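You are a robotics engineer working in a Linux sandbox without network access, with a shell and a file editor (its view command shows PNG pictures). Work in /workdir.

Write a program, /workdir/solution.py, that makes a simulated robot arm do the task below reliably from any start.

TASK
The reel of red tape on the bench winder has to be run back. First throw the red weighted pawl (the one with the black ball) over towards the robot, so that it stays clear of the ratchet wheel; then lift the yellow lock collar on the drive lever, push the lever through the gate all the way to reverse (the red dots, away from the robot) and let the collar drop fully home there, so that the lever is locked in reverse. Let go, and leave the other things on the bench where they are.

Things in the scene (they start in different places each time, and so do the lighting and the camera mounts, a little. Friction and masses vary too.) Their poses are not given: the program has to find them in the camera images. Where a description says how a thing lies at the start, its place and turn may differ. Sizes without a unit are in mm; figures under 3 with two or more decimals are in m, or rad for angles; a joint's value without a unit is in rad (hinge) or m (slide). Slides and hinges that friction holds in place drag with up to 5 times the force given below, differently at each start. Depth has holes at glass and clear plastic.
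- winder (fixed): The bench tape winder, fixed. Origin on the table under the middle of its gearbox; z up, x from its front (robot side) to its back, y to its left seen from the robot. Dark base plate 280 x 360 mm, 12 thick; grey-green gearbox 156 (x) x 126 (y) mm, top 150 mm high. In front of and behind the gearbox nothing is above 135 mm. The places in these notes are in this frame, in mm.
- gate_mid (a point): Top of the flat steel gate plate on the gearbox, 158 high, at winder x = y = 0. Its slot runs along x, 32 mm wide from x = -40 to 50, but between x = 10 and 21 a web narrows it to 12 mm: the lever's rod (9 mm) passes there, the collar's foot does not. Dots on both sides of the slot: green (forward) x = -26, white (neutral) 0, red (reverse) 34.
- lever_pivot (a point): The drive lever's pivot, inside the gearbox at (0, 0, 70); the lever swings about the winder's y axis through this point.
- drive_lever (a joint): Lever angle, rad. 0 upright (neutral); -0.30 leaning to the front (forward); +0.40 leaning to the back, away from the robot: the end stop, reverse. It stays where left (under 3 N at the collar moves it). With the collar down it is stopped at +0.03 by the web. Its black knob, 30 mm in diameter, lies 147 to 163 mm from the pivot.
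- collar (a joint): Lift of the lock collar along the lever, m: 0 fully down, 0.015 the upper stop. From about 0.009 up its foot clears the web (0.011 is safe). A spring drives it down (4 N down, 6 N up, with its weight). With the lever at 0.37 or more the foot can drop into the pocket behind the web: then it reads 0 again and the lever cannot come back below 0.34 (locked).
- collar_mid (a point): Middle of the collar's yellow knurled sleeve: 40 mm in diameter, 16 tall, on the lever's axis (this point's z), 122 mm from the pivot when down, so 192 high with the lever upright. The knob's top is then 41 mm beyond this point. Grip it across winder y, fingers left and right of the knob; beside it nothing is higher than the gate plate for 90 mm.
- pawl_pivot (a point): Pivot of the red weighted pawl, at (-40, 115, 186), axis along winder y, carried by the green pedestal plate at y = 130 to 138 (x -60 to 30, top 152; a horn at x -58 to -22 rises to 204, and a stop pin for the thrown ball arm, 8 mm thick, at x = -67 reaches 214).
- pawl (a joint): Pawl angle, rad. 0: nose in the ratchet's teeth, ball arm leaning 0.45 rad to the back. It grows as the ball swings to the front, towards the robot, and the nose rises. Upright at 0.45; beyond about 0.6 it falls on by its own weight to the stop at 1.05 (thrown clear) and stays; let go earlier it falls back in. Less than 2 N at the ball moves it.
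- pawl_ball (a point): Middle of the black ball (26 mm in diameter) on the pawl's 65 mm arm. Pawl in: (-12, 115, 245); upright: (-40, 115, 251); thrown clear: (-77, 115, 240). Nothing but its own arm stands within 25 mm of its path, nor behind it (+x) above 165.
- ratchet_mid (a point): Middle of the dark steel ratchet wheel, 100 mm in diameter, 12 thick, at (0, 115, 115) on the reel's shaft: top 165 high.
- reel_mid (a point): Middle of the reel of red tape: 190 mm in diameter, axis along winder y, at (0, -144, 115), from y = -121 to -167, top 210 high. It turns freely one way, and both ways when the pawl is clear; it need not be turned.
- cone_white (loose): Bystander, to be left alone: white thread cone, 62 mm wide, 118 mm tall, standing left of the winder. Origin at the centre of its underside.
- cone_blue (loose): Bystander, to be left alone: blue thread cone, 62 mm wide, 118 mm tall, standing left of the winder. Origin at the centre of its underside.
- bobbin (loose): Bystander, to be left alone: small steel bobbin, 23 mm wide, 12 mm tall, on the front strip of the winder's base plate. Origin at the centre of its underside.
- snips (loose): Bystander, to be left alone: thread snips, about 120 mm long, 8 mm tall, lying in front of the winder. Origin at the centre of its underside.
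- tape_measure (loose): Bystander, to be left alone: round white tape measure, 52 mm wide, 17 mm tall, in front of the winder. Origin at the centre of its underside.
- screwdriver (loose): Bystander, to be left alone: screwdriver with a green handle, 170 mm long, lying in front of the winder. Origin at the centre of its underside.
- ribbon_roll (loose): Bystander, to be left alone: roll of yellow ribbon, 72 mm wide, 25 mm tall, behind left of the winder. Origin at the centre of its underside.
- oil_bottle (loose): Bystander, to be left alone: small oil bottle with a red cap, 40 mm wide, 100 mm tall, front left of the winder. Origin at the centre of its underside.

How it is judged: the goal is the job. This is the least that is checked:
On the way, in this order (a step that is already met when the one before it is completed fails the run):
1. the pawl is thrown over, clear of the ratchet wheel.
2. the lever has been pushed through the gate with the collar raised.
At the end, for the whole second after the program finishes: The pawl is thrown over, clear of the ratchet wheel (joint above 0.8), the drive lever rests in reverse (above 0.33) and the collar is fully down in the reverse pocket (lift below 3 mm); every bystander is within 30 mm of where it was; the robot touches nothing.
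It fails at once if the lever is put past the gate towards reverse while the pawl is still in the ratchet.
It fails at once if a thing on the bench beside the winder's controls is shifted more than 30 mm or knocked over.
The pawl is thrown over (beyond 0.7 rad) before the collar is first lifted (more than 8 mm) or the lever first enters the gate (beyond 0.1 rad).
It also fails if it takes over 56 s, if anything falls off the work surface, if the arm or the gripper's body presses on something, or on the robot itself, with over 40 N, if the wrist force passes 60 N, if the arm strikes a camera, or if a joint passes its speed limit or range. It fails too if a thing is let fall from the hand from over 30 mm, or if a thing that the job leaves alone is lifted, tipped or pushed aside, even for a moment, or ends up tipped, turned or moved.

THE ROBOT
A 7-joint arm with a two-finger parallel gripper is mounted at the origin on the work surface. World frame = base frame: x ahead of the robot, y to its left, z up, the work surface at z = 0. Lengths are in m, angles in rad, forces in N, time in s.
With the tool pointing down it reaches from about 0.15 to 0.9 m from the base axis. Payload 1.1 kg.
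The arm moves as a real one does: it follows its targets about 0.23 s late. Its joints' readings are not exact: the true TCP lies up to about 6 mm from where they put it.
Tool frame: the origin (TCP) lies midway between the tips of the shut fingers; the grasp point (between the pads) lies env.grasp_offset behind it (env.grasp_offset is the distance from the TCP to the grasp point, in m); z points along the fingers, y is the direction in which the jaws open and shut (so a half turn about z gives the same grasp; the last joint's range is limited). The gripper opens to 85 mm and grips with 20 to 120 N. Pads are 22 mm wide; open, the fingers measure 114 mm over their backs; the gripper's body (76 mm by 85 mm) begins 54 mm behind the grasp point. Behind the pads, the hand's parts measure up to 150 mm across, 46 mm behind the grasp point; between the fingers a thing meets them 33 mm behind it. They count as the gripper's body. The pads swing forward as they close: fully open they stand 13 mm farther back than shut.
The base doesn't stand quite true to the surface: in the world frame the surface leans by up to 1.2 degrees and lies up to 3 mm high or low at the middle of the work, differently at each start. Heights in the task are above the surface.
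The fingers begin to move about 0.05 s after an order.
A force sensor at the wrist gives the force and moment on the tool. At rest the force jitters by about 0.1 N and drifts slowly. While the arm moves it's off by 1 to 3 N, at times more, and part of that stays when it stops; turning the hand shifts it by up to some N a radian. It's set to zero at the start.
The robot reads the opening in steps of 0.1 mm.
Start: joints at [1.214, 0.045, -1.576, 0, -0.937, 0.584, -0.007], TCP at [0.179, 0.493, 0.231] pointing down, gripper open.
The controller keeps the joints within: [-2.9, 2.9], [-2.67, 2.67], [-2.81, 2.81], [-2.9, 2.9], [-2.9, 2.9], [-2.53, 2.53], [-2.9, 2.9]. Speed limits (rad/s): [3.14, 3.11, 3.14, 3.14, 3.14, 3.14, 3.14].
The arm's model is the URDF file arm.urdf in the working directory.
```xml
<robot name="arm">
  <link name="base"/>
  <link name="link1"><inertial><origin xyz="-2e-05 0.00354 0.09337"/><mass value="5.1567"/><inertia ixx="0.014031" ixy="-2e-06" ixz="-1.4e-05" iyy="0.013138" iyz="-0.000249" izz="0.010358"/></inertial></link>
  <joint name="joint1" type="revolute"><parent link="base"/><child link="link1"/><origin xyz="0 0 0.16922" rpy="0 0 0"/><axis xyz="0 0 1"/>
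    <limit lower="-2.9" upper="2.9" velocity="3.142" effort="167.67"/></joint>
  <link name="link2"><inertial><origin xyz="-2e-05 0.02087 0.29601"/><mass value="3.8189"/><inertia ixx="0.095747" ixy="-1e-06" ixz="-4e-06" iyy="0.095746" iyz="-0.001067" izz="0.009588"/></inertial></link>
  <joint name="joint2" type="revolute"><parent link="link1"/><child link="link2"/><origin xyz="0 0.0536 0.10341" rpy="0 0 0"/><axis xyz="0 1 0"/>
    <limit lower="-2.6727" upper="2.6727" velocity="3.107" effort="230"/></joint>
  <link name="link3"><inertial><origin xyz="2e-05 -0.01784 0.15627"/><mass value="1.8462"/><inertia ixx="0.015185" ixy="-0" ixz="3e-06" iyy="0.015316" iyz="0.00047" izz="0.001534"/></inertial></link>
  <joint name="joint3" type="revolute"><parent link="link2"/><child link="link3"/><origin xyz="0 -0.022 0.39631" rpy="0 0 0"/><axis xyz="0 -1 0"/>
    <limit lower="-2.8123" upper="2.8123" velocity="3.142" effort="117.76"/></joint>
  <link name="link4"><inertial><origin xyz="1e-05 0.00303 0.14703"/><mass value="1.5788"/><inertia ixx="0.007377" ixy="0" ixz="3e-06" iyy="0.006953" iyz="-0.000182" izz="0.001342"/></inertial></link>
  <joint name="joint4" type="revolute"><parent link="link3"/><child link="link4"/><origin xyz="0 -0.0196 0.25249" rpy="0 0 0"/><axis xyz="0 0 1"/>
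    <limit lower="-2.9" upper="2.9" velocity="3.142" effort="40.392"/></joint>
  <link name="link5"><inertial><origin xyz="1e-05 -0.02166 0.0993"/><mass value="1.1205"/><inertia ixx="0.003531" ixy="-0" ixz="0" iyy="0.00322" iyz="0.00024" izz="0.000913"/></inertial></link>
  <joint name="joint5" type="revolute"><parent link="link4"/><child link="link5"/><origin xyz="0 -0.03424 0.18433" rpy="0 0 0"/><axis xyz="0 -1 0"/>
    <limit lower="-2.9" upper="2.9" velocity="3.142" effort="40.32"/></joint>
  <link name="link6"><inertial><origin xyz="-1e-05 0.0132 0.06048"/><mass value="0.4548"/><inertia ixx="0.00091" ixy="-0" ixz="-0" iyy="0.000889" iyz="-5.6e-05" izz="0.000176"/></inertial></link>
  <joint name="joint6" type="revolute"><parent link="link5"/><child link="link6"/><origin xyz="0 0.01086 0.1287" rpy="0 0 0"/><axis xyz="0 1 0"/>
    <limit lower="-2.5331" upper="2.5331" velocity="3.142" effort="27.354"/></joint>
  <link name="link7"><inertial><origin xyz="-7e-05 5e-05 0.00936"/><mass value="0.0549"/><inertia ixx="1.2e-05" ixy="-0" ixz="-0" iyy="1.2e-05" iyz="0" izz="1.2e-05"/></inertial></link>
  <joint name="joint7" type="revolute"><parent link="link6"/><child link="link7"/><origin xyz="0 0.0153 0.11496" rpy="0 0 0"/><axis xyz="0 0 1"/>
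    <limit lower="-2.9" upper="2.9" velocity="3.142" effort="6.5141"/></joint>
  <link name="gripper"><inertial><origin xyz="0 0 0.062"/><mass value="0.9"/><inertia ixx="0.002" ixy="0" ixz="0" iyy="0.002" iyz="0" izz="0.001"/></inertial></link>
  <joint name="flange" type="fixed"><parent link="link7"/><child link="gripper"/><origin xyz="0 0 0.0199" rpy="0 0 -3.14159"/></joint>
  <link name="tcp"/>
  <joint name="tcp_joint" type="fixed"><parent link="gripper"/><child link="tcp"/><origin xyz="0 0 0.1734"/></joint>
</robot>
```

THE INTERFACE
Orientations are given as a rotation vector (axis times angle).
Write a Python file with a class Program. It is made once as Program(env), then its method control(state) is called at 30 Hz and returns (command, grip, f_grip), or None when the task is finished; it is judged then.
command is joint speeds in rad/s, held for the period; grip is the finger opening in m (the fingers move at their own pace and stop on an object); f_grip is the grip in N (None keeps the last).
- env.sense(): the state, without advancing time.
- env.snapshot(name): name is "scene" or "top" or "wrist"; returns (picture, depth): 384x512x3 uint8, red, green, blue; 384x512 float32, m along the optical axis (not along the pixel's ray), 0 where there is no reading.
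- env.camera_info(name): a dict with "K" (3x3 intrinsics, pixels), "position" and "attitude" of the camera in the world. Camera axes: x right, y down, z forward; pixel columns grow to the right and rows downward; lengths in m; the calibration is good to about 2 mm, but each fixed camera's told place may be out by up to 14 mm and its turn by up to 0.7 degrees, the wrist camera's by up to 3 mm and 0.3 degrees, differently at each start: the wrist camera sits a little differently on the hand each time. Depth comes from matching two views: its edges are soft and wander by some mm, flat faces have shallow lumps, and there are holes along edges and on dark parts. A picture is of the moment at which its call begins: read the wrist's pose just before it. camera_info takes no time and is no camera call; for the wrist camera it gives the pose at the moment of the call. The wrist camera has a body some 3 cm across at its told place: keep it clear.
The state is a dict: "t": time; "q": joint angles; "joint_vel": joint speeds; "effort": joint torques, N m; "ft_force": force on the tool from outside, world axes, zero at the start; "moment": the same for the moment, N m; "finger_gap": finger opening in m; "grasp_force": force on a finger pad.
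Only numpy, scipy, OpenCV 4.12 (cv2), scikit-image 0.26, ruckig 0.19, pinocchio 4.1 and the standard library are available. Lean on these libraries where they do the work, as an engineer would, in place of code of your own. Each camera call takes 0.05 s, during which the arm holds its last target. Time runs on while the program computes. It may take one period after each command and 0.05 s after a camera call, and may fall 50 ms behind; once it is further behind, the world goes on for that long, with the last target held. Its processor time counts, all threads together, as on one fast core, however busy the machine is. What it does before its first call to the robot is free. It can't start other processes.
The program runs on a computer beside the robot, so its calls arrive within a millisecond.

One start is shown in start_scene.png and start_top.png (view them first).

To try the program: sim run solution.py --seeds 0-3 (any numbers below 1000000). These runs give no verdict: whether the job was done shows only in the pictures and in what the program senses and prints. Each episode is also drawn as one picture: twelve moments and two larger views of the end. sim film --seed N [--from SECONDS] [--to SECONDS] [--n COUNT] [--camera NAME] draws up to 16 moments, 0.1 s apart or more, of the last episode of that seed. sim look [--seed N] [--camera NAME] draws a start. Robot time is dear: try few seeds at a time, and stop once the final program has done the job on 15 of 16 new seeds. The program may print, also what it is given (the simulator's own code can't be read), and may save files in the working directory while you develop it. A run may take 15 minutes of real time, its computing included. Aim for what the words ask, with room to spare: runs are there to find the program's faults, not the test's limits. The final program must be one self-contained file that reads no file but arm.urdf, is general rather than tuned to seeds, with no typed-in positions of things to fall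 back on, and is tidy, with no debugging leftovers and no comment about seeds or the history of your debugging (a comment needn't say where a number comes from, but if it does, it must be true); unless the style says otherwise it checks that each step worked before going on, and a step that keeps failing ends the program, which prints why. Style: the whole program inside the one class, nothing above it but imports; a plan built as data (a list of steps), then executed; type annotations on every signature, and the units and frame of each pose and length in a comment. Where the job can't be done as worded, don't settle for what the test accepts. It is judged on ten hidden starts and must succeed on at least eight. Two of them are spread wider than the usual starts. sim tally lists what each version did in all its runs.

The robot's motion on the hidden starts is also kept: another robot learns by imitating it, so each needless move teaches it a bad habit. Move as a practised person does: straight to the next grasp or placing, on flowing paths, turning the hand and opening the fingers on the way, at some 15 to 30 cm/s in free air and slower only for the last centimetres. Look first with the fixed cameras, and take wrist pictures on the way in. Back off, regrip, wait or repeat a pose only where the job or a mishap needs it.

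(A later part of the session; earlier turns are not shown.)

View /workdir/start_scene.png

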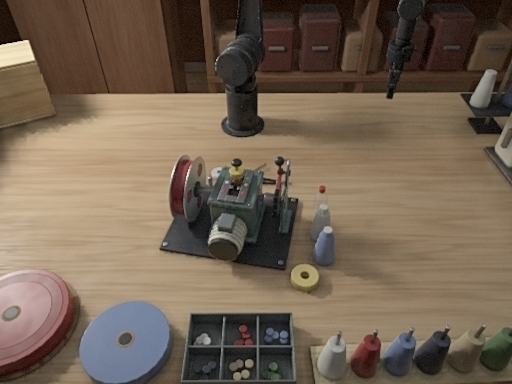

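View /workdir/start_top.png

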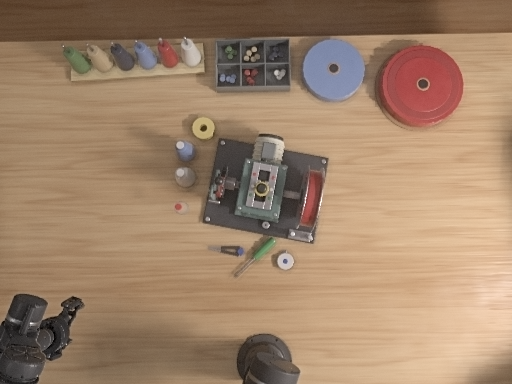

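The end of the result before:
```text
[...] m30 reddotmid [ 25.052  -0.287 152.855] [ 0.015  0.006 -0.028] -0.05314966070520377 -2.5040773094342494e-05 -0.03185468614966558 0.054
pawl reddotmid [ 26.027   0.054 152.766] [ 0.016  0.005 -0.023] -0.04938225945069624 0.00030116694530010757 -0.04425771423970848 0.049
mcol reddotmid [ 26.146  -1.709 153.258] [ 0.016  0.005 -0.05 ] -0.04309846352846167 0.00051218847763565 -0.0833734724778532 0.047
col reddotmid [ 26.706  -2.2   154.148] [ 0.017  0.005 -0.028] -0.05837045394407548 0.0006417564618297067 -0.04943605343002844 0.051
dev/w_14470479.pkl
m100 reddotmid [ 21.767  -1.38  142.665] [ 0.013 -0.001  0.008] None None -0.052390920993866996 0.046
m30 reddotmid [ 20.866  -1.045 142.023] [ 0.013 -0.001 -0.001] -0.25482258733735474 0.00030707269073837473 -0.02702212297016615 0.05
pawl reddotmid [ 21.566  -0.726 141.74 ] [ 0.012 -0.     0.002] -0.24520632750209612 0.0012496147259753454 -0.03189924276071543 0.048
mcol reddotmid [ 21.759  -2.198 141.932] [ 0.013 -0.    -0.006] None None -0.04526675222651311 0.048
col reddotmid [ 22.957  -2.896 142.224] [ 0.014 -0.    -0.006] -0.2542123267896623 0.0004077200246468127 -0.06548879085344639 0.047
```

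```bash
cd /workdir; sim run dev/run.py --seeds 0-1
cat > dev/tr.py <<'E'
import pickle,sys,numpy as np
np.set_printoptions(precision=1,suppress=True,linewidth=220,floatmode='fixed')
log,pics,ws=pickle.load(open(sys.argv[1],'rb'));t0=float(sys.argv[2]);st=int(sys.argv[3])
W=ws[min(1,len(ws)-1)];Wi=np.linalg.inv(W)
for l in log[::st]:
    if l['t']<t0: continue
    p=(Wi@l['tcp'])[:3,3]*1e3;c=(Wi@l['cmd'])[:3,3]*1e3
    print('%5.2f %-9s'%(l['t'],l['step'][:9]),p,'th %.3f r %.1f|cmd %.3f %.1f'%(np.arctan2(p[0],p[2]-70),np.hypot(p[0],p[2]-70),np.arctan2(c[0],c[2]-70),np.hypot(c[0],c[2]-70)),'F',l['f'],'give',l['give']*1e3,'gap %.1f %.0f'%(l['finger_gap']*1e3,l['grasp_force']))
E
python dev/tr.py $(ls -t dev/L_*|head -1) 2 3
```

```text
seed 0: ran (12.33 s)
  peaks (forces smoothed over 0.04 s; joint_speed as a share of its limit): {'wrist_N': 12.72, 'joint_speed': 0.21}
  printed:
    t 2.52 fit [ 0.58   0.024 -0.   ] yaw -0.38 d [-7.2  0.8 -0.1] [0.015 0.005 0.016]
       lever -0.05 pawl -0.027773544319259824
    t 5.10 fit [0.581 0.018 0.001] yaw -0.39 d [ 3.6 -4.2  0.7] [-0.01  -0.021 -0.01 ]
       lever -0.037 pawl 0.99875109036152
    t 10.98 fit [ 0.585  0.017 -0.001] yaw -0.39 d [ 3.8  0.1 -1.9] [ 0.    -0.003  0.002]
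       lever 0.371 pawl 0.9559236754915394
    Locked in reverse: lever at 0.37 rad, collar lift 0.3 mm.
    log 0.585_0.017
seed 1: ran (12.17 s)
  peaks (forces smoothed over 0.04 s; joint_speed as a share of its limit): {'wrist_N': 25.45, 'joint_speed': 0.26}
  printed:
    t 2.12 fit [ 0.619  0.141 -0.006] yaw 0.11 d [  6.9 -16.1  -6.1] [ 0.003  0.017 -0.035]
       lever -0.186 pawl -0.046509107077667755
    t 4.73 fit [ 0.62   0.139 -0.005] yaw 0.11 d [ 0.6 -2.   1.2] [ 0.001 -0.    -0.004]
       lever -0.183 pawl 0.9926923045563851
    t 10.82 fit [ 0.626  0.139 -0.008] yaw 0.11 d [ 5.6 -1.2 -2.7] [-0.009 -0.023 -0.005]
       lever 0.393 pawl 1.000927356836724
    Locked in reverse: lever at 0.39 rad, collar lift -0.1 mm.
    log 0.626_0.139
seed 0 drawn, picture: /workdir/pics/film_9_0.png
seed 1 drawn, picture: /workdir/pics/film_9_1.png
2 run
 2.05 reach the [-137.4  169.9  291.5] th -0.555 r 260.6|cmd -0.292 238.2 F [3.1 0.6 0.2] give [0.0 0.0 0.0] gap 8.0 0
 2.15 reach the [-110.7  162.6  295.0] th -0.457 r 250.7|cmd -0.178 235.3 F [-0.1  0.1 -0.8] give [0.0 0.0 0.0] gap 8.0 0
 2.25 reach the [-84.0 155.2 298.5] th -0.352 r 243.4|cmd -0.064 235.4 F [ 2.1 -0.5  1.3] give [0.0 0.0 0.0] gap 8.0 0
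 2.35 reach the [-57.3 147.9 302.0] th -0.242 r 239.0|cmd 0.048 238.6 F [ 1.6 -0.6 -0.8] give [0.0 0.0 0.0] gap 8.0 0
 2.45 reach the [-30.5 140.5 305.5] th -0.129 r 237.5|cmd 0.137 243.3 F [ 0.8  0.2 -0.6] give [0.0 0.0 0.0] gap 8.0 0
 2.60 throw the [  7.2 130.1 310.2] th 0.030 r 240.3|cmd 0.186 246.6 F [ 2.2 -2.6 -0.2] give [0.0 0.0 0.0] gap 8.0 0
 2.70 throw the [ 24.6 124.9 311.9] th 0.101 r 243.1|cmd 0.198 243.2 F [ 1.5 -0.5 -1.2] give [0.0 0.0 0.0] gap 8.0 0
 2.80 throw the [ 36.4 121.7 312.6] th 0.149 r 245.3|cmd 0.192 231.1 F [ 2.8 -1.1 -0.7] give [0.0 0.0 0.0] gap 8.0 0
 2.90 throw the [ 42.3 120.3 309.5] th 0.175 r 243.2|cmd 0.187 212.5 F [ 2.8 -1.5 -0.4] give [0.0 0.0 0.0] gap 8.0 0
 3.00 throw the [ 43.7 120.7 302.7] th 0.186 r 236.7|cmd 0.183 192.6 F [ 2.0 -2.8  1.7] give [0.0 0.0 0.0] gap 8.0 0
 3.10 throw the [ 41.2 120.4 285.5] th 0.189 r 219.4|cmd 0.174 176.0 F [2.1 0.6 0.7] give [0.0 0.0 0.0] gap 8.0 0
 3.20 throw the [ 37.0 118.9 266.6] th 0.186 r 200.0|cmd 0.154 166.8 F [ 1.4 -2.0 -0.4] give [0.0 0.0 0.0] gap 8.0 0
 3.30 throw the [ 32.7 117.3 251.1] th 0.179 r 184.0|cmd 0.102 164.2 F [ 2.0 -1.6 -1.0] give [0.0 0.0 0.0] gap 8.0 0
 3.40 throw the [ 27.8 115.7 240.5] th 0.162 r 172.8|cmd 0.030 164.1 F [ 1.5 -2.1 -0.1] give [0.0 0.0 0.0] gap 8.0 0
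 3.50 throw the [ 20.8 116.1 236.2] th 0.124 r 167.5|cmd -0.041 164.8 F [ 2.0 -0.6 -1.1] give [0.0 0.0 0.0] gap 8.0 0
 3.60 throw the [ 11.6 117.1 235.9] th 0.070 r 166.3|cmd -0.112 166.4 F [ 3.9 -1.8  0.0] give [0.0 0.0 0.0] gap 8.0 2
 3.70 throw the [  0.5 117.0 236.9] th 0.003 r 166.9|cmd -0.181 168.8 F [ 2.9 -1.8  1.2] give [0.0 0.0 0.0] gap 8.0 0
 3.80 throw the [-12.2 116.5 237.1] th -0.073 r 167.5|cmd -0.241 171.7 F [ 2.6 -1.6  0.8] give [0.0 0.0 0.0] gap 8.0 0
 3.90 reach the [-24.3 116.0 237.2] th -0.144 r 168.9|cmd -0.265 173.6 F [ 2.1 -1.6 -1.1] give [0.0 0.0 0.0] gap 8.0 0
 4.00 reach the [-34.5 116.0 237.7] th -0.203 r 171.2|cmd -0.256 176.2 F [ 0.1 -0.9 -0.2] give [0.0 0.0 0.0] gap 18.8 0
 4.10 reach the [-40.5 116.3 238.7] th -0.236 r 173.5|cmd -0.234 178.5 F [ 1.6 -1.2 -0.1] give [0.0 0.0 0.0] gap 33.7 0
 4.20 reach the [-43.1 114.7 240.6] th -0.247 r 175.9|cmd -0.197 180.4 F [ 1.9 -0.8  0.4] give [0.0 0.0 0.0] gap 48.8 0
 4.30 reach the [-42.4 107.7 243.1] th -0.240 r 178.2|cmd -0.156 182.3 F [ 1.7 -0.5  0.1] give [0.0 0.0 0.0] gap 63.4 0
 4.40 reach the [-37.3  92.8 246.1] th -0.209 r 180.0|cmd -0.115 184.6 F [ 0.2 -0.7 -0.1] give [0.0 0.0 0.0] gap 68.0 0
 4.50 reach the [-30.5  74.2 249.4] th -0.169 r 182.0|cmd -0.077 187.1 F [ 1.7 -1.0 -0.8] give [0.0 0.0 0.0] gap 68.0 0
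 4.60 reach the [-23.6  54.8 252.7] th -0.128 r 184.2|cmd -0.050 190.0 F [ 2.1 -0.3 -0.1] give [0.0 0.0 0.0] gap 68.0 0
 4.70 reach the [-17.1  36.0 256.0] th -0.092 r 186.7|cmd -0.035 190.7 F [ 1.8 -2.7  0.5] give [0.0 0.0 0.0] gap 68.0 0
 4.80 reach the [-11.8  20.6 258.9] th -0.062 r 189.3|cmd -0.035 185.8 F [ 1.4 -2.3 -0.5] give [0.0 0.0 0.0] gap 68.0 0
 4.90 reach the [ -8.3  11.0 259.8] th -0.044 r 189.9|cmd -0.040 178.9 F [ 2.3 -1.8  0.6] give [0.0 0.0 0.0] gap 68.0 0
 5.00 reach the [ -7.7   6.5 256.7] th -0.041 r 186.8|cmd -0.041 171.9 F [ 2.2 -1.7  0.3] give [0.0 0.0 0.0] gap 68.0 0
 5.10 grip the  [ -8.5   4.7 251.1] th -0.047 r 181.3|cmd -0.042 165.9 F [ 0.6 -1.5 -0.8] give [0.0 0.0 0.0] gap 68.0 0
 5.25 grip the  [ -7.9   3.7 243.3] th -0.046 r 173.5|cmd -0.041 161.3 F [ 1.9 -2.4  0.2] give [0.0 0.0 0.0] gap 68.0 0
 5.35 grip the  [ -7.2   3.2 239.7] th -0.043 r 169.8|cmd -0.040 153.5 F [ 1.6 -0.8  0.5] give [0.0 0.0 0.0] gap 68.0 0
 5.45 grip the  [ -6.3   2.8 235.8] th -0.038 r 165.9|cmd -0.040 143.5 F [ 1.4 -1.5  0.7] give [0.0 0.0 0.0] gap 68.0 0
 5.55 grip the  [ -5.6   2.4 228.6] th -0.035 r 158.7|cmd -0.041 133.6 F [ 1.5 -0.8  1.5] give [0.0 0.0 0.0] gap 68.0 0
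 5.65 grip the  [ -5.4   1.7 219.0] th -0.036 r 149.1|cmd -0.041 123.7 F [ 0.9 -1.4  0.7] give [0.0 0.0 0.0] gap 68.0 0
 5.75 grip the  [ -5.1   1.0 208.9] th -0.036 r 139.0|cmd -0.040 117.2 F [ 2.1 -1.6  0.6] give [0.0 0.0 0.0] gap 68.0 0
 5.85 grip the  [ -4.7   0.4 199.4] th -0.037 r 129.4|cmd -0.037 116.0 F [ 2.0 -1.3 -0.5] give [0.0 0.0 0.0] gap 68.0 0
 5.95 grip the  [ -4.5  -0.3 192.4] th -0.037 r 122.5|cmd -0.037 116.0 F [ 2.6 -1.0  0.0] give [0.0 0.0 0.0] gap 68.0 0
 6.05 grip the  [ -3.9  -0.7 189.0] th -0.033 r 119.1|cmd -0.037 116.0 F [ 1.4 -1.1 -0.1] give [0.0 0.0 0.0] gap 57.4 0
 6.15 grip the  [ -3.5  -0.7 187.9] th -0.029 r 117.9|cmd -0.037 116.0 F [ 1.6 -1.0 -0.2] give [0.0 0.0 0.0] gap 54.0 0
 6.25 grip the  [ -3.3  -0.5 187.4] th -0.029 r 117.5|cmd -0.037 116.0 F [-0.3  0.2 -0.1] give [0.0 0.0 0.0] gap 54.0 0
 6.35 grip the  [ -3.5  -0.2 187.2] th -0.030 r 117.2|cmd -0.037 116.0 F [-0.1  0.5  0.1] give [0.0 0.0 0.0] gap 43.2 0
 6.45 lift the  [ -3.4  -0.2 187.3] th -0.029 r 117.3|cmd -0.037 116.5 F [-2.6 -1.5 12.4] give [ 0.0 -0.0  0.0] gap 38.3 43
 6.55 lift the  [ -3.4  -0.2 187.3] th -0.029 r 117.3|cmd -0.037 119.2 F [-2.5 -1.7 12.2] give [ 0.0 -0.0  0.0] gap 38.3 43
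 6.65 lift the  [ -3.4  -0.2 187.3] th -0.029 r 117.3|cmd -0.037 123.2 F [-2.5 -1.8 12.2] give [ 0.0 -0.0  0.0] gap 38.3 43
 6.75 lift the  [ -3.5  -0.2 187.3] th -0.029 r 117.4|cmd -0.037 127.1 F [-1.5 -1.4 10.5] give [ 0.0 -0.0  0.0] gap 38.3 43
 6.85 lift the  [ -3.6  -0.3 187.6] th -0.030 r 117.7|cmd -0.037 129.3 F [ 2.0 -0.2 -4.2] give [ 0.0 -0.0  0.0] gap 38.3 41
 6.95 lift the  [ -3.7  -0.3 190.0] th -0.031 r 120.0|cmd -0.037 129.5 F [ 2.8 -0.1 -4.1] give [ 0.0 -0.0  0.0] gap 38.3 41
 7.05 lift the  [ -3.9  -0.3 194.2] th -0.031 r 124.3|cmd -0.037 129.5 F [ 3.0 -1.1 -4.5] give [ 0.0 -0.0  0.0] gap 38.3 41
 7.15 lift the  [ -4.0  -0.3 197.1] th -0.032 r 127.2|cmd -0.037 129.5 F [ 2.7 -0.5 -4.5] give [ 0.0 -0.0  0.0] gap 38.3 41
 7.25 lift the  [ -4.1  -0.2 198.5] th -0.032 r 128.6|cmd -0.037 129.5 F [ 2.8 -0.8 -5.9] give [ 0.0 -0.0  0.0] gap 38.3 41
 7.35 push to r [ -4.1  -0.2 199.3] th -0.032 r 129.3|cmd -0.035 129.5 F [ 3.5 -1.0 -5.3] give [ 0.0 -0.0  0.0] gap 38.3 41
 7.45 push to r [ -4.1  -0.2 199.7] th -0.032 r 129.8|cmd -0.023 129.5 F [ 3.4 -1.2 -5.8] give [ 0.0 -0.0  0.0] gap 38.3 41
 7.55 push to r [ -4.2  -0.2 201.1] th -0.032 r 131.2|cmd 0.003 129.5 F [ 2.7 -0.6 -6.0] give [ 0.0 -0.0  0.0] gap 38.3 41
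 7.65 push to r [ -4.2  -0.2 202.6] th -0.032 r 132.7|cmd 0.044 129.5 F [  0.6  -2.5 -10.4] give [ 0.0 -0.0  0.0] gap 38.1 42
 7.75 push to r [ -3.9  -0.2 201.9] th -0.029 r 131.9|cmd 0.096 129.5 F [-5.4 -2.7 -6.1] give [ 0.0 -0.0  0.0] gap 38.1 42
 7.85 push to r [  0.5  -0.2 201.2] th 0.004 r 131.2|cmd 0.151 129.5 F [-3.7 -2.2 -5.7] give [ 0.0 -0.0  0.0] gap 38.1 42
 7.95 push to r [  6.5  -0.2 200.9] th 0.050 r 131.1|cmd 0.206 129.5 F [-4.7 -2.6 -6.2] give [ 0.0 -0.0  0.0] gap 38.1 42
 8.05 push to r [ 13.3  -0.1 200.2] th 0.102 r 130.9|cmd 0.261 129.5 F [-4.0 -2.0 -7.6] give [ 0.0 -0.1  0.0] gap 38.1 42
 8.15 push to r [ 20.3  -0.1 199.2] th 0.156 r 130.7|cmd 0.316 129.5 F [-4.3 -3.8 -7.1] give [ 0.0 -0.1  0.0] gap 38.1 42
 8.25 push to r [ 27.4  -0.0 197.8] th 0.211 r 130.7|cmd 0.363 129.5 F [-3.0 -3.4 -6.5] give [ 0.0 -0.1  0.0] gap 38.1 42
 8.35 push to r [ 34.3   0.0 196.0] th 0.266 r 130.6|cmd 0.396 129.5 F [-4.0 -4.2 -6.1] give [ 0.0 -0.1  0.0] gap 38.1 42
 8.45 push to r [ 40.5   0.1 193.9] th 0.316 r 130.4|cmd 0.415 129.5 F [-4.3 -2.7 -6.2] give [ 0.0 -0.2  0.0] gap 38.1 42
 8.55 push to r [ 45.3   0.1 192.0] th 0.356 r 130.1|cmd 0.420 129.5 F [-3.1 -2.0 -6.4] give [ 0.0 -0.2  0.0] gap 38.1 42
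 8.65 push to r [ 48.4   0.1 190.6] th 0.382 r 129.9|cmd 0.420 129.5 F [-2.8 -2.8 -6.6] give [ 0.0 -0.2  0.0] gap 38.1 42
 8.75 push to r [ 49.9   0.1 190.0] th 0.394 r 129.9|cmd 0.420 129.5 F [-3.2 -0.9 -6.5] give [ 0.0 -0.2  0.0] gap 38.1 42
 8.85 push to r [ 50.5   0.1 190.0] th 0.398 r 130.2|cmd 0.420 129.5 F [-3.7 -1.2 -7.0] give [ 0.0 -0.2  0.0] gap 38.1 42
 8.95 push to r [ 50.7   0.2 190.2] th 0.399 r 130.5|cmd 0.420 129.5 F [-4.1 -1.7 -6.8] give [ 0.0 -0.2  0.0] gap 38.1 42
 9.05 push to r [ 50.8   0.2 190.3] th 0.400 r 130.6|cmd 0.420 129.5 F [-3.7 -1.9 -6.7] give [ 0.0 -0.2  0.0] gap 38.1 42
 9.15 lower the [ 50.9   0.2 190.4] th 0.400 r 130.7|cmd 0.420 129.5 F [-3.7 -1.7 -6.7] give [ 0.0 -0.2  0.0] gap 38.1 42
 9.25 lower the [ 50.9   0.2 190.4] th 0.400 r 130.7|cmd 0.417 128.4 F [-3.9 -1.7 -6.6] give [ 0.0 -0.2  0.0] gap 38.1 42
 9.35 lower the [ 50.9   0.2 190.4] th 0.400 r 130.7|cmd 0.413 125.1 F [-3.7 -1.7 -6.6] give [ 0.0 -0.2  0.0] gap 38.1 42
 9.45 lower the [ 50.8   0.1 190.1] th 0.400 r 130.4|cmd 0.408 121.1 F [-4.3 -1.3 -5.3] give [ 0.0 -0.2  0.0] gap 38.1 42
 9.55 lower the [ 49.9   0.0 187.0] th 0.403 r 127.2|cmd 0.404 117.5 F [-3.3  1.1 -5.8] give [ 0.0 -0.2  0.0] gap 38.1 42
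 9.65 lower the [ 48.6  -0.0 183.9] th 0.403 r 123.8|cmd 0.400 116.1 F [-1.2  1.5 -4.5] give [ 0.0 -0.2  0.0] gap 38.1 42
 9.75 lower the [ 47.4   0.1 180.9] th 0.404 r 120.6|cmd 0.400 116.0 F [ 0.6 -1.7 -4.8] give [ 0.0 -0.2  0.0] gap 38.1 43
 9.85 lower the [ 46.7   0.0 179.2] th 0.404 r 118.7|cmd 0.400 116.0 F [ 1.1 -0.0 -4.0] give [ 0.0 -0.2  0.0] gap 38.1 43
 9.95 lower the [ 46.4   0.0 178.5] th 0.404 r 118.0|cmd 0.400 116.0 F [ 1.4 -0.1 -4.0] give [ 0.0 -0.2  0.0] gap 38.1 43
10.05 let go    [ 46.2   0.0 178.1] th 0.404 r 117.6|cmd 0.400 116.0 F [ 1.6 -0.2 -4.3] give [ 0.0 -0.2  0.0] gap 38.1 43
10.15 let go    [ 46.1   0.1 178.0] th 0.403 r 117.4|cmd 0.400 116.1 F [ 0.2  0.5 -0.3] give [ 0.0 -0.2  0.0] gap 44.1 0
10.25 let go    [ 46.1   0.3 178.5] th 0.402 r 117.9|cmd 0.400 118.6 F [-0.5  0.0 -0.2] give [ 0.0 -0.2  0.0] gap 58.7 0
10.35 let go    [ 46.1   0.3 178.6] th 0.401 r 118.0|cmd 0.400 128.7 F [ 0.1  0.0 -0.4] give [ 0.0 -0.2  0.0] gap 67.9 0
10.45 let go    [ 46.2   0.3 179.4] th 0.399 r 118.8|cmd 0.400 145.3 F [ 0.0  0.6 -2.1] give [ 0.0 -0.2  0.0] gap 68.0 0
10.55 let go    [ 49.0   1.0 188.2] th 0.393 r 128.0|cmd 0.400 163.3 F [ 0.1  0.1 -0.3] give [ 0.0 -0.2  0.0] gap 68.0 0
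10.65 let go    [ 55.2   2.2 201.8] th 0.397 r 142.9|cmd 0.400 180.9 F [ 0.6 -0.3  0.5] give [ 0.0 -0.2  0.0] gap 68.0 0
10.75 let go    [ 61.8   2.3 216.4] th 0.399 r 158.9|cmd 0.400 194.3 F [-0.3 -1.1  0.4] give [ 0.0 -0.2  0.0] gap 68.0 0
10.85 let go    [ 68.3   2.1 231.2] th 0.401 r 175.1|cmd 0.400 199.5 F [ 0.0 -1.0 -1.3] give [ 0.0 -0.2  0.0] gap 68.0 0
10.95 let go    [ 73.8   1.9 243.4] th 0.402 r 188.5|cmd 0.400 200.0 F [ 1.2  0.0 -0.0] give [ 0.0 -0.2  0.0] gap 68.0 0
```

```bash
cd /workdir; python dev/tr.py dev/L_0.626_0.139.pkl 5.4 3; python - <<'E'
import pickle,cv2,numpy as np,glob
cv2.imwrite('dev/a.png',np.vstack([np.hstack([p[1][...,::-1] for p in pickle.load(open(f,'rb'))[1][1:]]) for f in sorted(glob.glob('dev/L_*'))]))
E
```

View /workdir/dev/a.png

View /workdir/pics/film_9_1.png

```text
 5.45 grip the  [-24.5   0.8 198.9] th -0.188 r 131.3|cmd -0.183 116.0 F [-0.8 -0.0 -0.6] give [0.0 0.0 0.0] gap 68.0 0
 5.55 grip the  [-23.1   0.2 191.5] th -0.188 r 123.6|cmd -0.183 116.0 F [-0.3 -0.0 -0.0] give [0.0 0.0 0.0] gap 68.0 0
 5.65 grip the  [-21.9  -0.2 187.5] th -0.184 r 119.5|cmd -0.183 116.0 F [-1.0  0.2 -0.9] give [0.0 0.0 0.0] gap 57.4 0
 5.75 grip the  [-21.1  -0.4 186.1] th -0.180 r 118.0|cmd -0.183 116.0 F [-1.0  0.8 -0.2] give [0.0 0.0 0.0] gap 54.0 0
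 5.85 grip the  [-20.7  -0.4 185.7] th -0.177 r 117.6|cmd -0.183 116.0 F [-0.2 -0.0  0.1] give [0.0 0.0 0.0] gap 52.6 0
 5.95 lift the  [-20.3  -1.9 185.9] th -0.173 r 117.7|cmd -0.183 116.1 F [ -4.8 -15.6  24.3] give [ 0.0 -0.1  0.1] gap 38.5 31
 6.05 lift the  [-20.0  -2.4 186.1] th -0.171 r 117.8|cmd -0.183 117.6 F [-3.3 -3.0 25.0] give [ 0.0 -0.2  0.5] gap 38.4 41
 6.15 lift the  [-20.0  -2.4 186.1] th -0.171 r 117.8|cmd -0.183 121.4 F [-3.3 -3.1 25.2] give [ 0.0 -0.2  0.9] gap 38.4 41
 6.25 lift the  [-19.9  -2.4 186.2] th -0.170 r 117.9|cmd -0.183 125.7 F [-3.4 -3.0 21.1] give [ 0.0 -0.2  1.3] gap 38.4 41
 6.35 lift the  [-20.1  -2.4 186.5] th -0.171 r 118.2|cmd -0.183 129.3 F [-0.7 -3.1  4.4] give [ 0.0 -0.3  1.3] gap 38.4 40
 6.45 lift the  [-21.4  -2.4 186.9] th -0.181 r 118.8|cmd -0.183 130.7 F [ 2.1 -3.0 -5.0] give [ 0.0 -0.3  1.3] gap 38.3 41
 6.55 lift the  [-23.2  -2.3 190.3] th -0.190 r 122.5|cmd -0.183 130.8 F [ 1.6 -3.6 -4.4] give [ 0.0 -0.3  1.3] gap 38.3 41
 6.65 lift the  [-23.9  -2.3 194.1] th -0.191 r 126.4|cmd -0.183 130.8 F [ 0.1 -5.2 -4.7] give [ 0.0 -0.4  1.3] gap 38.3 41
 6.75 lift the  [-24.2  -2.3 195.4] th -0.191 r 127.7|cmd -0.183 130.8 F [ 0.3 -4.9 -5.0] give [ 0.0 -0.5  1.3] gap 38.3 41
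 6.85 push to r [-24.3  -2.3 195.7] th -0.191 r 128.0|cmd -0.183 130.8 F [ 0.4 -4.8 -5.2] give [ 0.0 -0.6  1.3] gap 38.3 41
 6.95 push to r [-24.3  -2.3 195.8] th -0.191 r 128.1|cmd -0.179 130.8 F [ 0.4 -4.7 -5.3] give [ 0.0 -0.7  1.3] gap 38.3 41
 7.05 push to r [-24.4  -2.3 196.2] th -0.191 r 128.5|cmd -0.163 130.8 F [ 0.7 -5.4 -5.9] give [ 0.0 -0.8  1.3] gap 38.3 41
 7.15 push to r [-24.7  -2.3 198.1] th -0.191 r 130.5|cmd -0.132 130.8 F [-1.7 -4.2 -5.4] give [ 0.0 -0.9  1.3] gap 38.3 41
 7.25 push to r [-23.8  -2.3 199.7] th -0.181 r 131.8|cmd -0.086 130.8 F [-2.1 -5.1 -6.1] give [ 0.0 -0.9  1.3] gap 38.3 41
 7.35 push to r [-20.6  -2.3 200.5] th -0.156 r 132.1|cmd -0.032 130.8 F [-2.8 -5.2 -5.6] give [ 0.0 -1.0  1.3] gap 38.3 41
 7.45 push to r [-15.5  -2.3 201.2] th -0.117 r 132.1|cmd 0.023 130.8 F [-1.0 -4.1 -4.9] give [ 0.0 -1.1  1.3] gap 38.3 41
 7.55 push to r [ -9.0  -2.2 201.7] th -0.068 r 132.0|cmd 0.078 130.8 F [-1.8 -4.9 -5.9] give [ 0.0 -1.2  1.3] gap 38.3 41
 7.65 push to r [ -1.9  -2.2 201.9] th -0.015 r 131.9|cmd 0.133 130.8 F [-1.4 -4.8 -5.6] give [ 0.0 -1.3  1.3] gap 38.3 41
 7.75 push to r [  5.3  -2.2 201.7] th 0.040 r 131.8|cmd 0.188 130.8 F [-1.7 -4.9 -4.5] give [ 0.0 -1.3  1.3] gap 38.3 41
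 7.85 push to r [ 12.6  -2.2 201.2] th 0.096 r 131.8|cmd 0.243 130.8 F [-1.5 -2.1 -6.1] give [ 0.0 -1.4  1.3] gap 38.3 41
 7.95 push to r [ 19.9  -2.1 200.4] th 0.151 r 131.9|cmd 0.298 130.8 F [ 0.5 -3.0 -4.3] give [ 0.0 -1.4  1.3] gap 38.3 41
 8.05 push to r [ 27.1  -2.1 199.1] th 0.207 r 131.9|cmd 0.349 130.8 F [-0.9 -1.6 -6.8] give [ 0.0 -1.4  1.3] gap 38.3 41
 8.15 push to r [ 34.0  -2.0 197.5] th 0.261 r 131.9|cmd 0.387 130.8 F [ 0.3 -3.5 -4.7] give [ 0.0 -1.5  1.3] gap 38.3 41
 8.25 push to r [ 39.6  -2.0 195.4] th 0.306 r 131.5|cmd 0.410 130.8 F [-0.9 -1.9 -5.6] give [ 0.0 -1.5  1.3] gap 38.3 41
 8.35 push to r [ 44.6  -2.0 193.1] th 0.348 r 130.9|cmd 0.419 130.8 F [-0.4 -2.1 -5.3] give [ 0.0 -1.5  1.3] gap 38.3 41
 8.45 push to r [ 48.1  -1.9 191.2] th 0.378 r 130.4|cmd 0.420 130.8 F [ 0.9 -2.0 -5.1] give [ 0.0 -1.5  1.3] gap 38.3 41
 8.55 push to r [ 50.2  -1.9 190.3] th 0.395 r 130.4|cmd 0.420 130.8 F [-0.3 -2.0 -5.3] give [ 0.0 -1.5  1.3] gap 38.3 41
 8.65 push to r [ 51.6  -1.9 190.4] th 0.404 r 131.0|cmd 0.420 130.8 F [-0.4 -2.6 -5.5] give [ 0.0 -1.5  1.3] gap 38.3 41
 8.75 push to r [ 52.3  -1.9 190.8] th 0.409 r 131.6|cmd 0.420 130.8 F [-0.1 -3.0 -7.8] give [ 0.0 -1.5  1.3] gap 38.3 41
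 8.85 push to r [ 52.7  -1.9 190.6] th 0.412 r 131.6|cmd 0.420 130.8 F [-0.3 -3.3 -6.8] give [ 0.0 -1.5  1.3] gap 38.3 41
 8.95 push to r [ 53.0  -1.9 190.5] th 0.414 r 131.6|cmd 0.420 130.8 F [-0.5 -3.4 -7.0] give [ 0.0 -1.6  1.3] gap 38.3 41
 9.05 lower the [ 53.2  -1.9 190.4] th 0.416 r 131.6|cmd 0.418 130.3 F [-0.4 -3.6 -6.8] give [ 0.0 -1.6  1.3] gap 38.3 41
 9.15 lower the [ 53.3  -1.9 190.3] th 0.417 r 131.6|cmd 0.414 127.6 F [-0.4 -3.6 -6.5] give [ 0.0 -1.7  1.3] gap 38.3 41
 9.25 lower the [ 53.3  -1.9 190.3] th 0.417 r 131.5|cmd 0.410 123.7 F [-0.9 -3.5 -4.2] give [ 0.0 -1.7  1.3] gap 38.3 41
 9.35 lower the [ 53.3  -1.8 187.2] th 0.427 r 128.7|cmd 0.405 119.8 F [-0.9 -4.8 -4.4] give [ 0.0 -1.8  1.3] gap 38.3 41
 9.45 lower the [ 51.9  -1.9 184.0] th 0.427 r 125.3|cmd 0.401 117.6 F [-0.3 -4.0 -4.2] give [ 0.0 -1.9  1.3] gap 38.3 41
 9.55 lower the [ 50.8  -1.9 181.4] th 0.428 r 122.4|cmd 0.400 117.3 F [ 2.2 -3.7 -3.4] give [ 0.0 -1.9  1.3] gap 38.3 41
 9.65 lower the [ 49.5  -1.9 179.9] th 0.423 r 120.6|cmd 0.400 117.3 F [ 3.4 -4.2 -3.4] give [ 0.0 -2.0  1.3] gap 38.3 41
 9.75 lower the [ 48.1  -2.0 179.5] th 0.414 r 119.6|cmd 0.400 117.3 F [ 3.1 -2.7 -2.8] give [ 0.0 -2.0  1.3] gap 38.3 41
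 9.85 lower the [ 47.4  -2.0 179.2] th 0.410 r 119.0|cmd 0.400 117.3 F [ 3.0 -2.4 -3.1] give [ 0.0 -2.0  1.3] gap 38.3 41
 9.95 let go    [ 47.0  -2.0 178.9] th 0.407 r 118.6|cmd 0.400 117.3 F [ 2.7 -1.3 -3.1] give [ 0.0 -2.0  1.3] gap 39.7 9
10.05 let go    [ 46.4  -2.0 179.6] th 0.400 r 119.0|cmd 0.400 118.4 F [0.3 0.1 0.9] give [ 0.0 -2.0  1.3] gap 53.9 0
10.15 let go    [ 46.4  -1.9 179.8] th 0.400 r 119.2|cmd 0.400 125.7 F [ 0.3 -0.1  0.8] give [ 0.0 -2.0  1.3] gap 67.5 0
10.25 let go    [ 46.2  -1.7 180.1] th 0.397 r 119.4|cmd 0.400 140.9 F [ 0.8 -0.2 -0.2] give [ 0.0 -2.0  1.3] gap 68.0 0
10.35 let go    [ 47.2  -1.6 187.4] th 0.382 r 126.5|cmd 0.400 158.8 F [ 0.4 -0.7  0.5] give [ 0.0 -2.0  1.3] gap 68.0 0
10.45 let go    [ 51.7  -1.3 199.3] th 0.381 r 139.3|cmd 0.400 176.7 F [-0.4  0.2  1.7] give [ 0.0 -2.0  1.3] gap 68.0 0
10.55 let go    [ 58.0  -1.0 213.1] th 0.385 r 154.4|cmd 0.400 191.7 F [ 0.5 -1.2 -0.7] give [ 0.0 -2.0  1.3] gap 68.0 0
10.65 let go    [ 64.7  -0.6 228.0] th 0.389 r 170.7|cmd 0.400 199.0 F [ 0.8 -0.3  0.0] give [ 0.0 -2.0  1.3] gap 68.0 0
10.75 let go    [ 70.5  -0.4 241.1] th 0.391 r 185.0|cmd 0.400 200.0 F [0.7 0.4 0.1] give [ 0.0 -2.0  1.3] gap 68.0 0
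```

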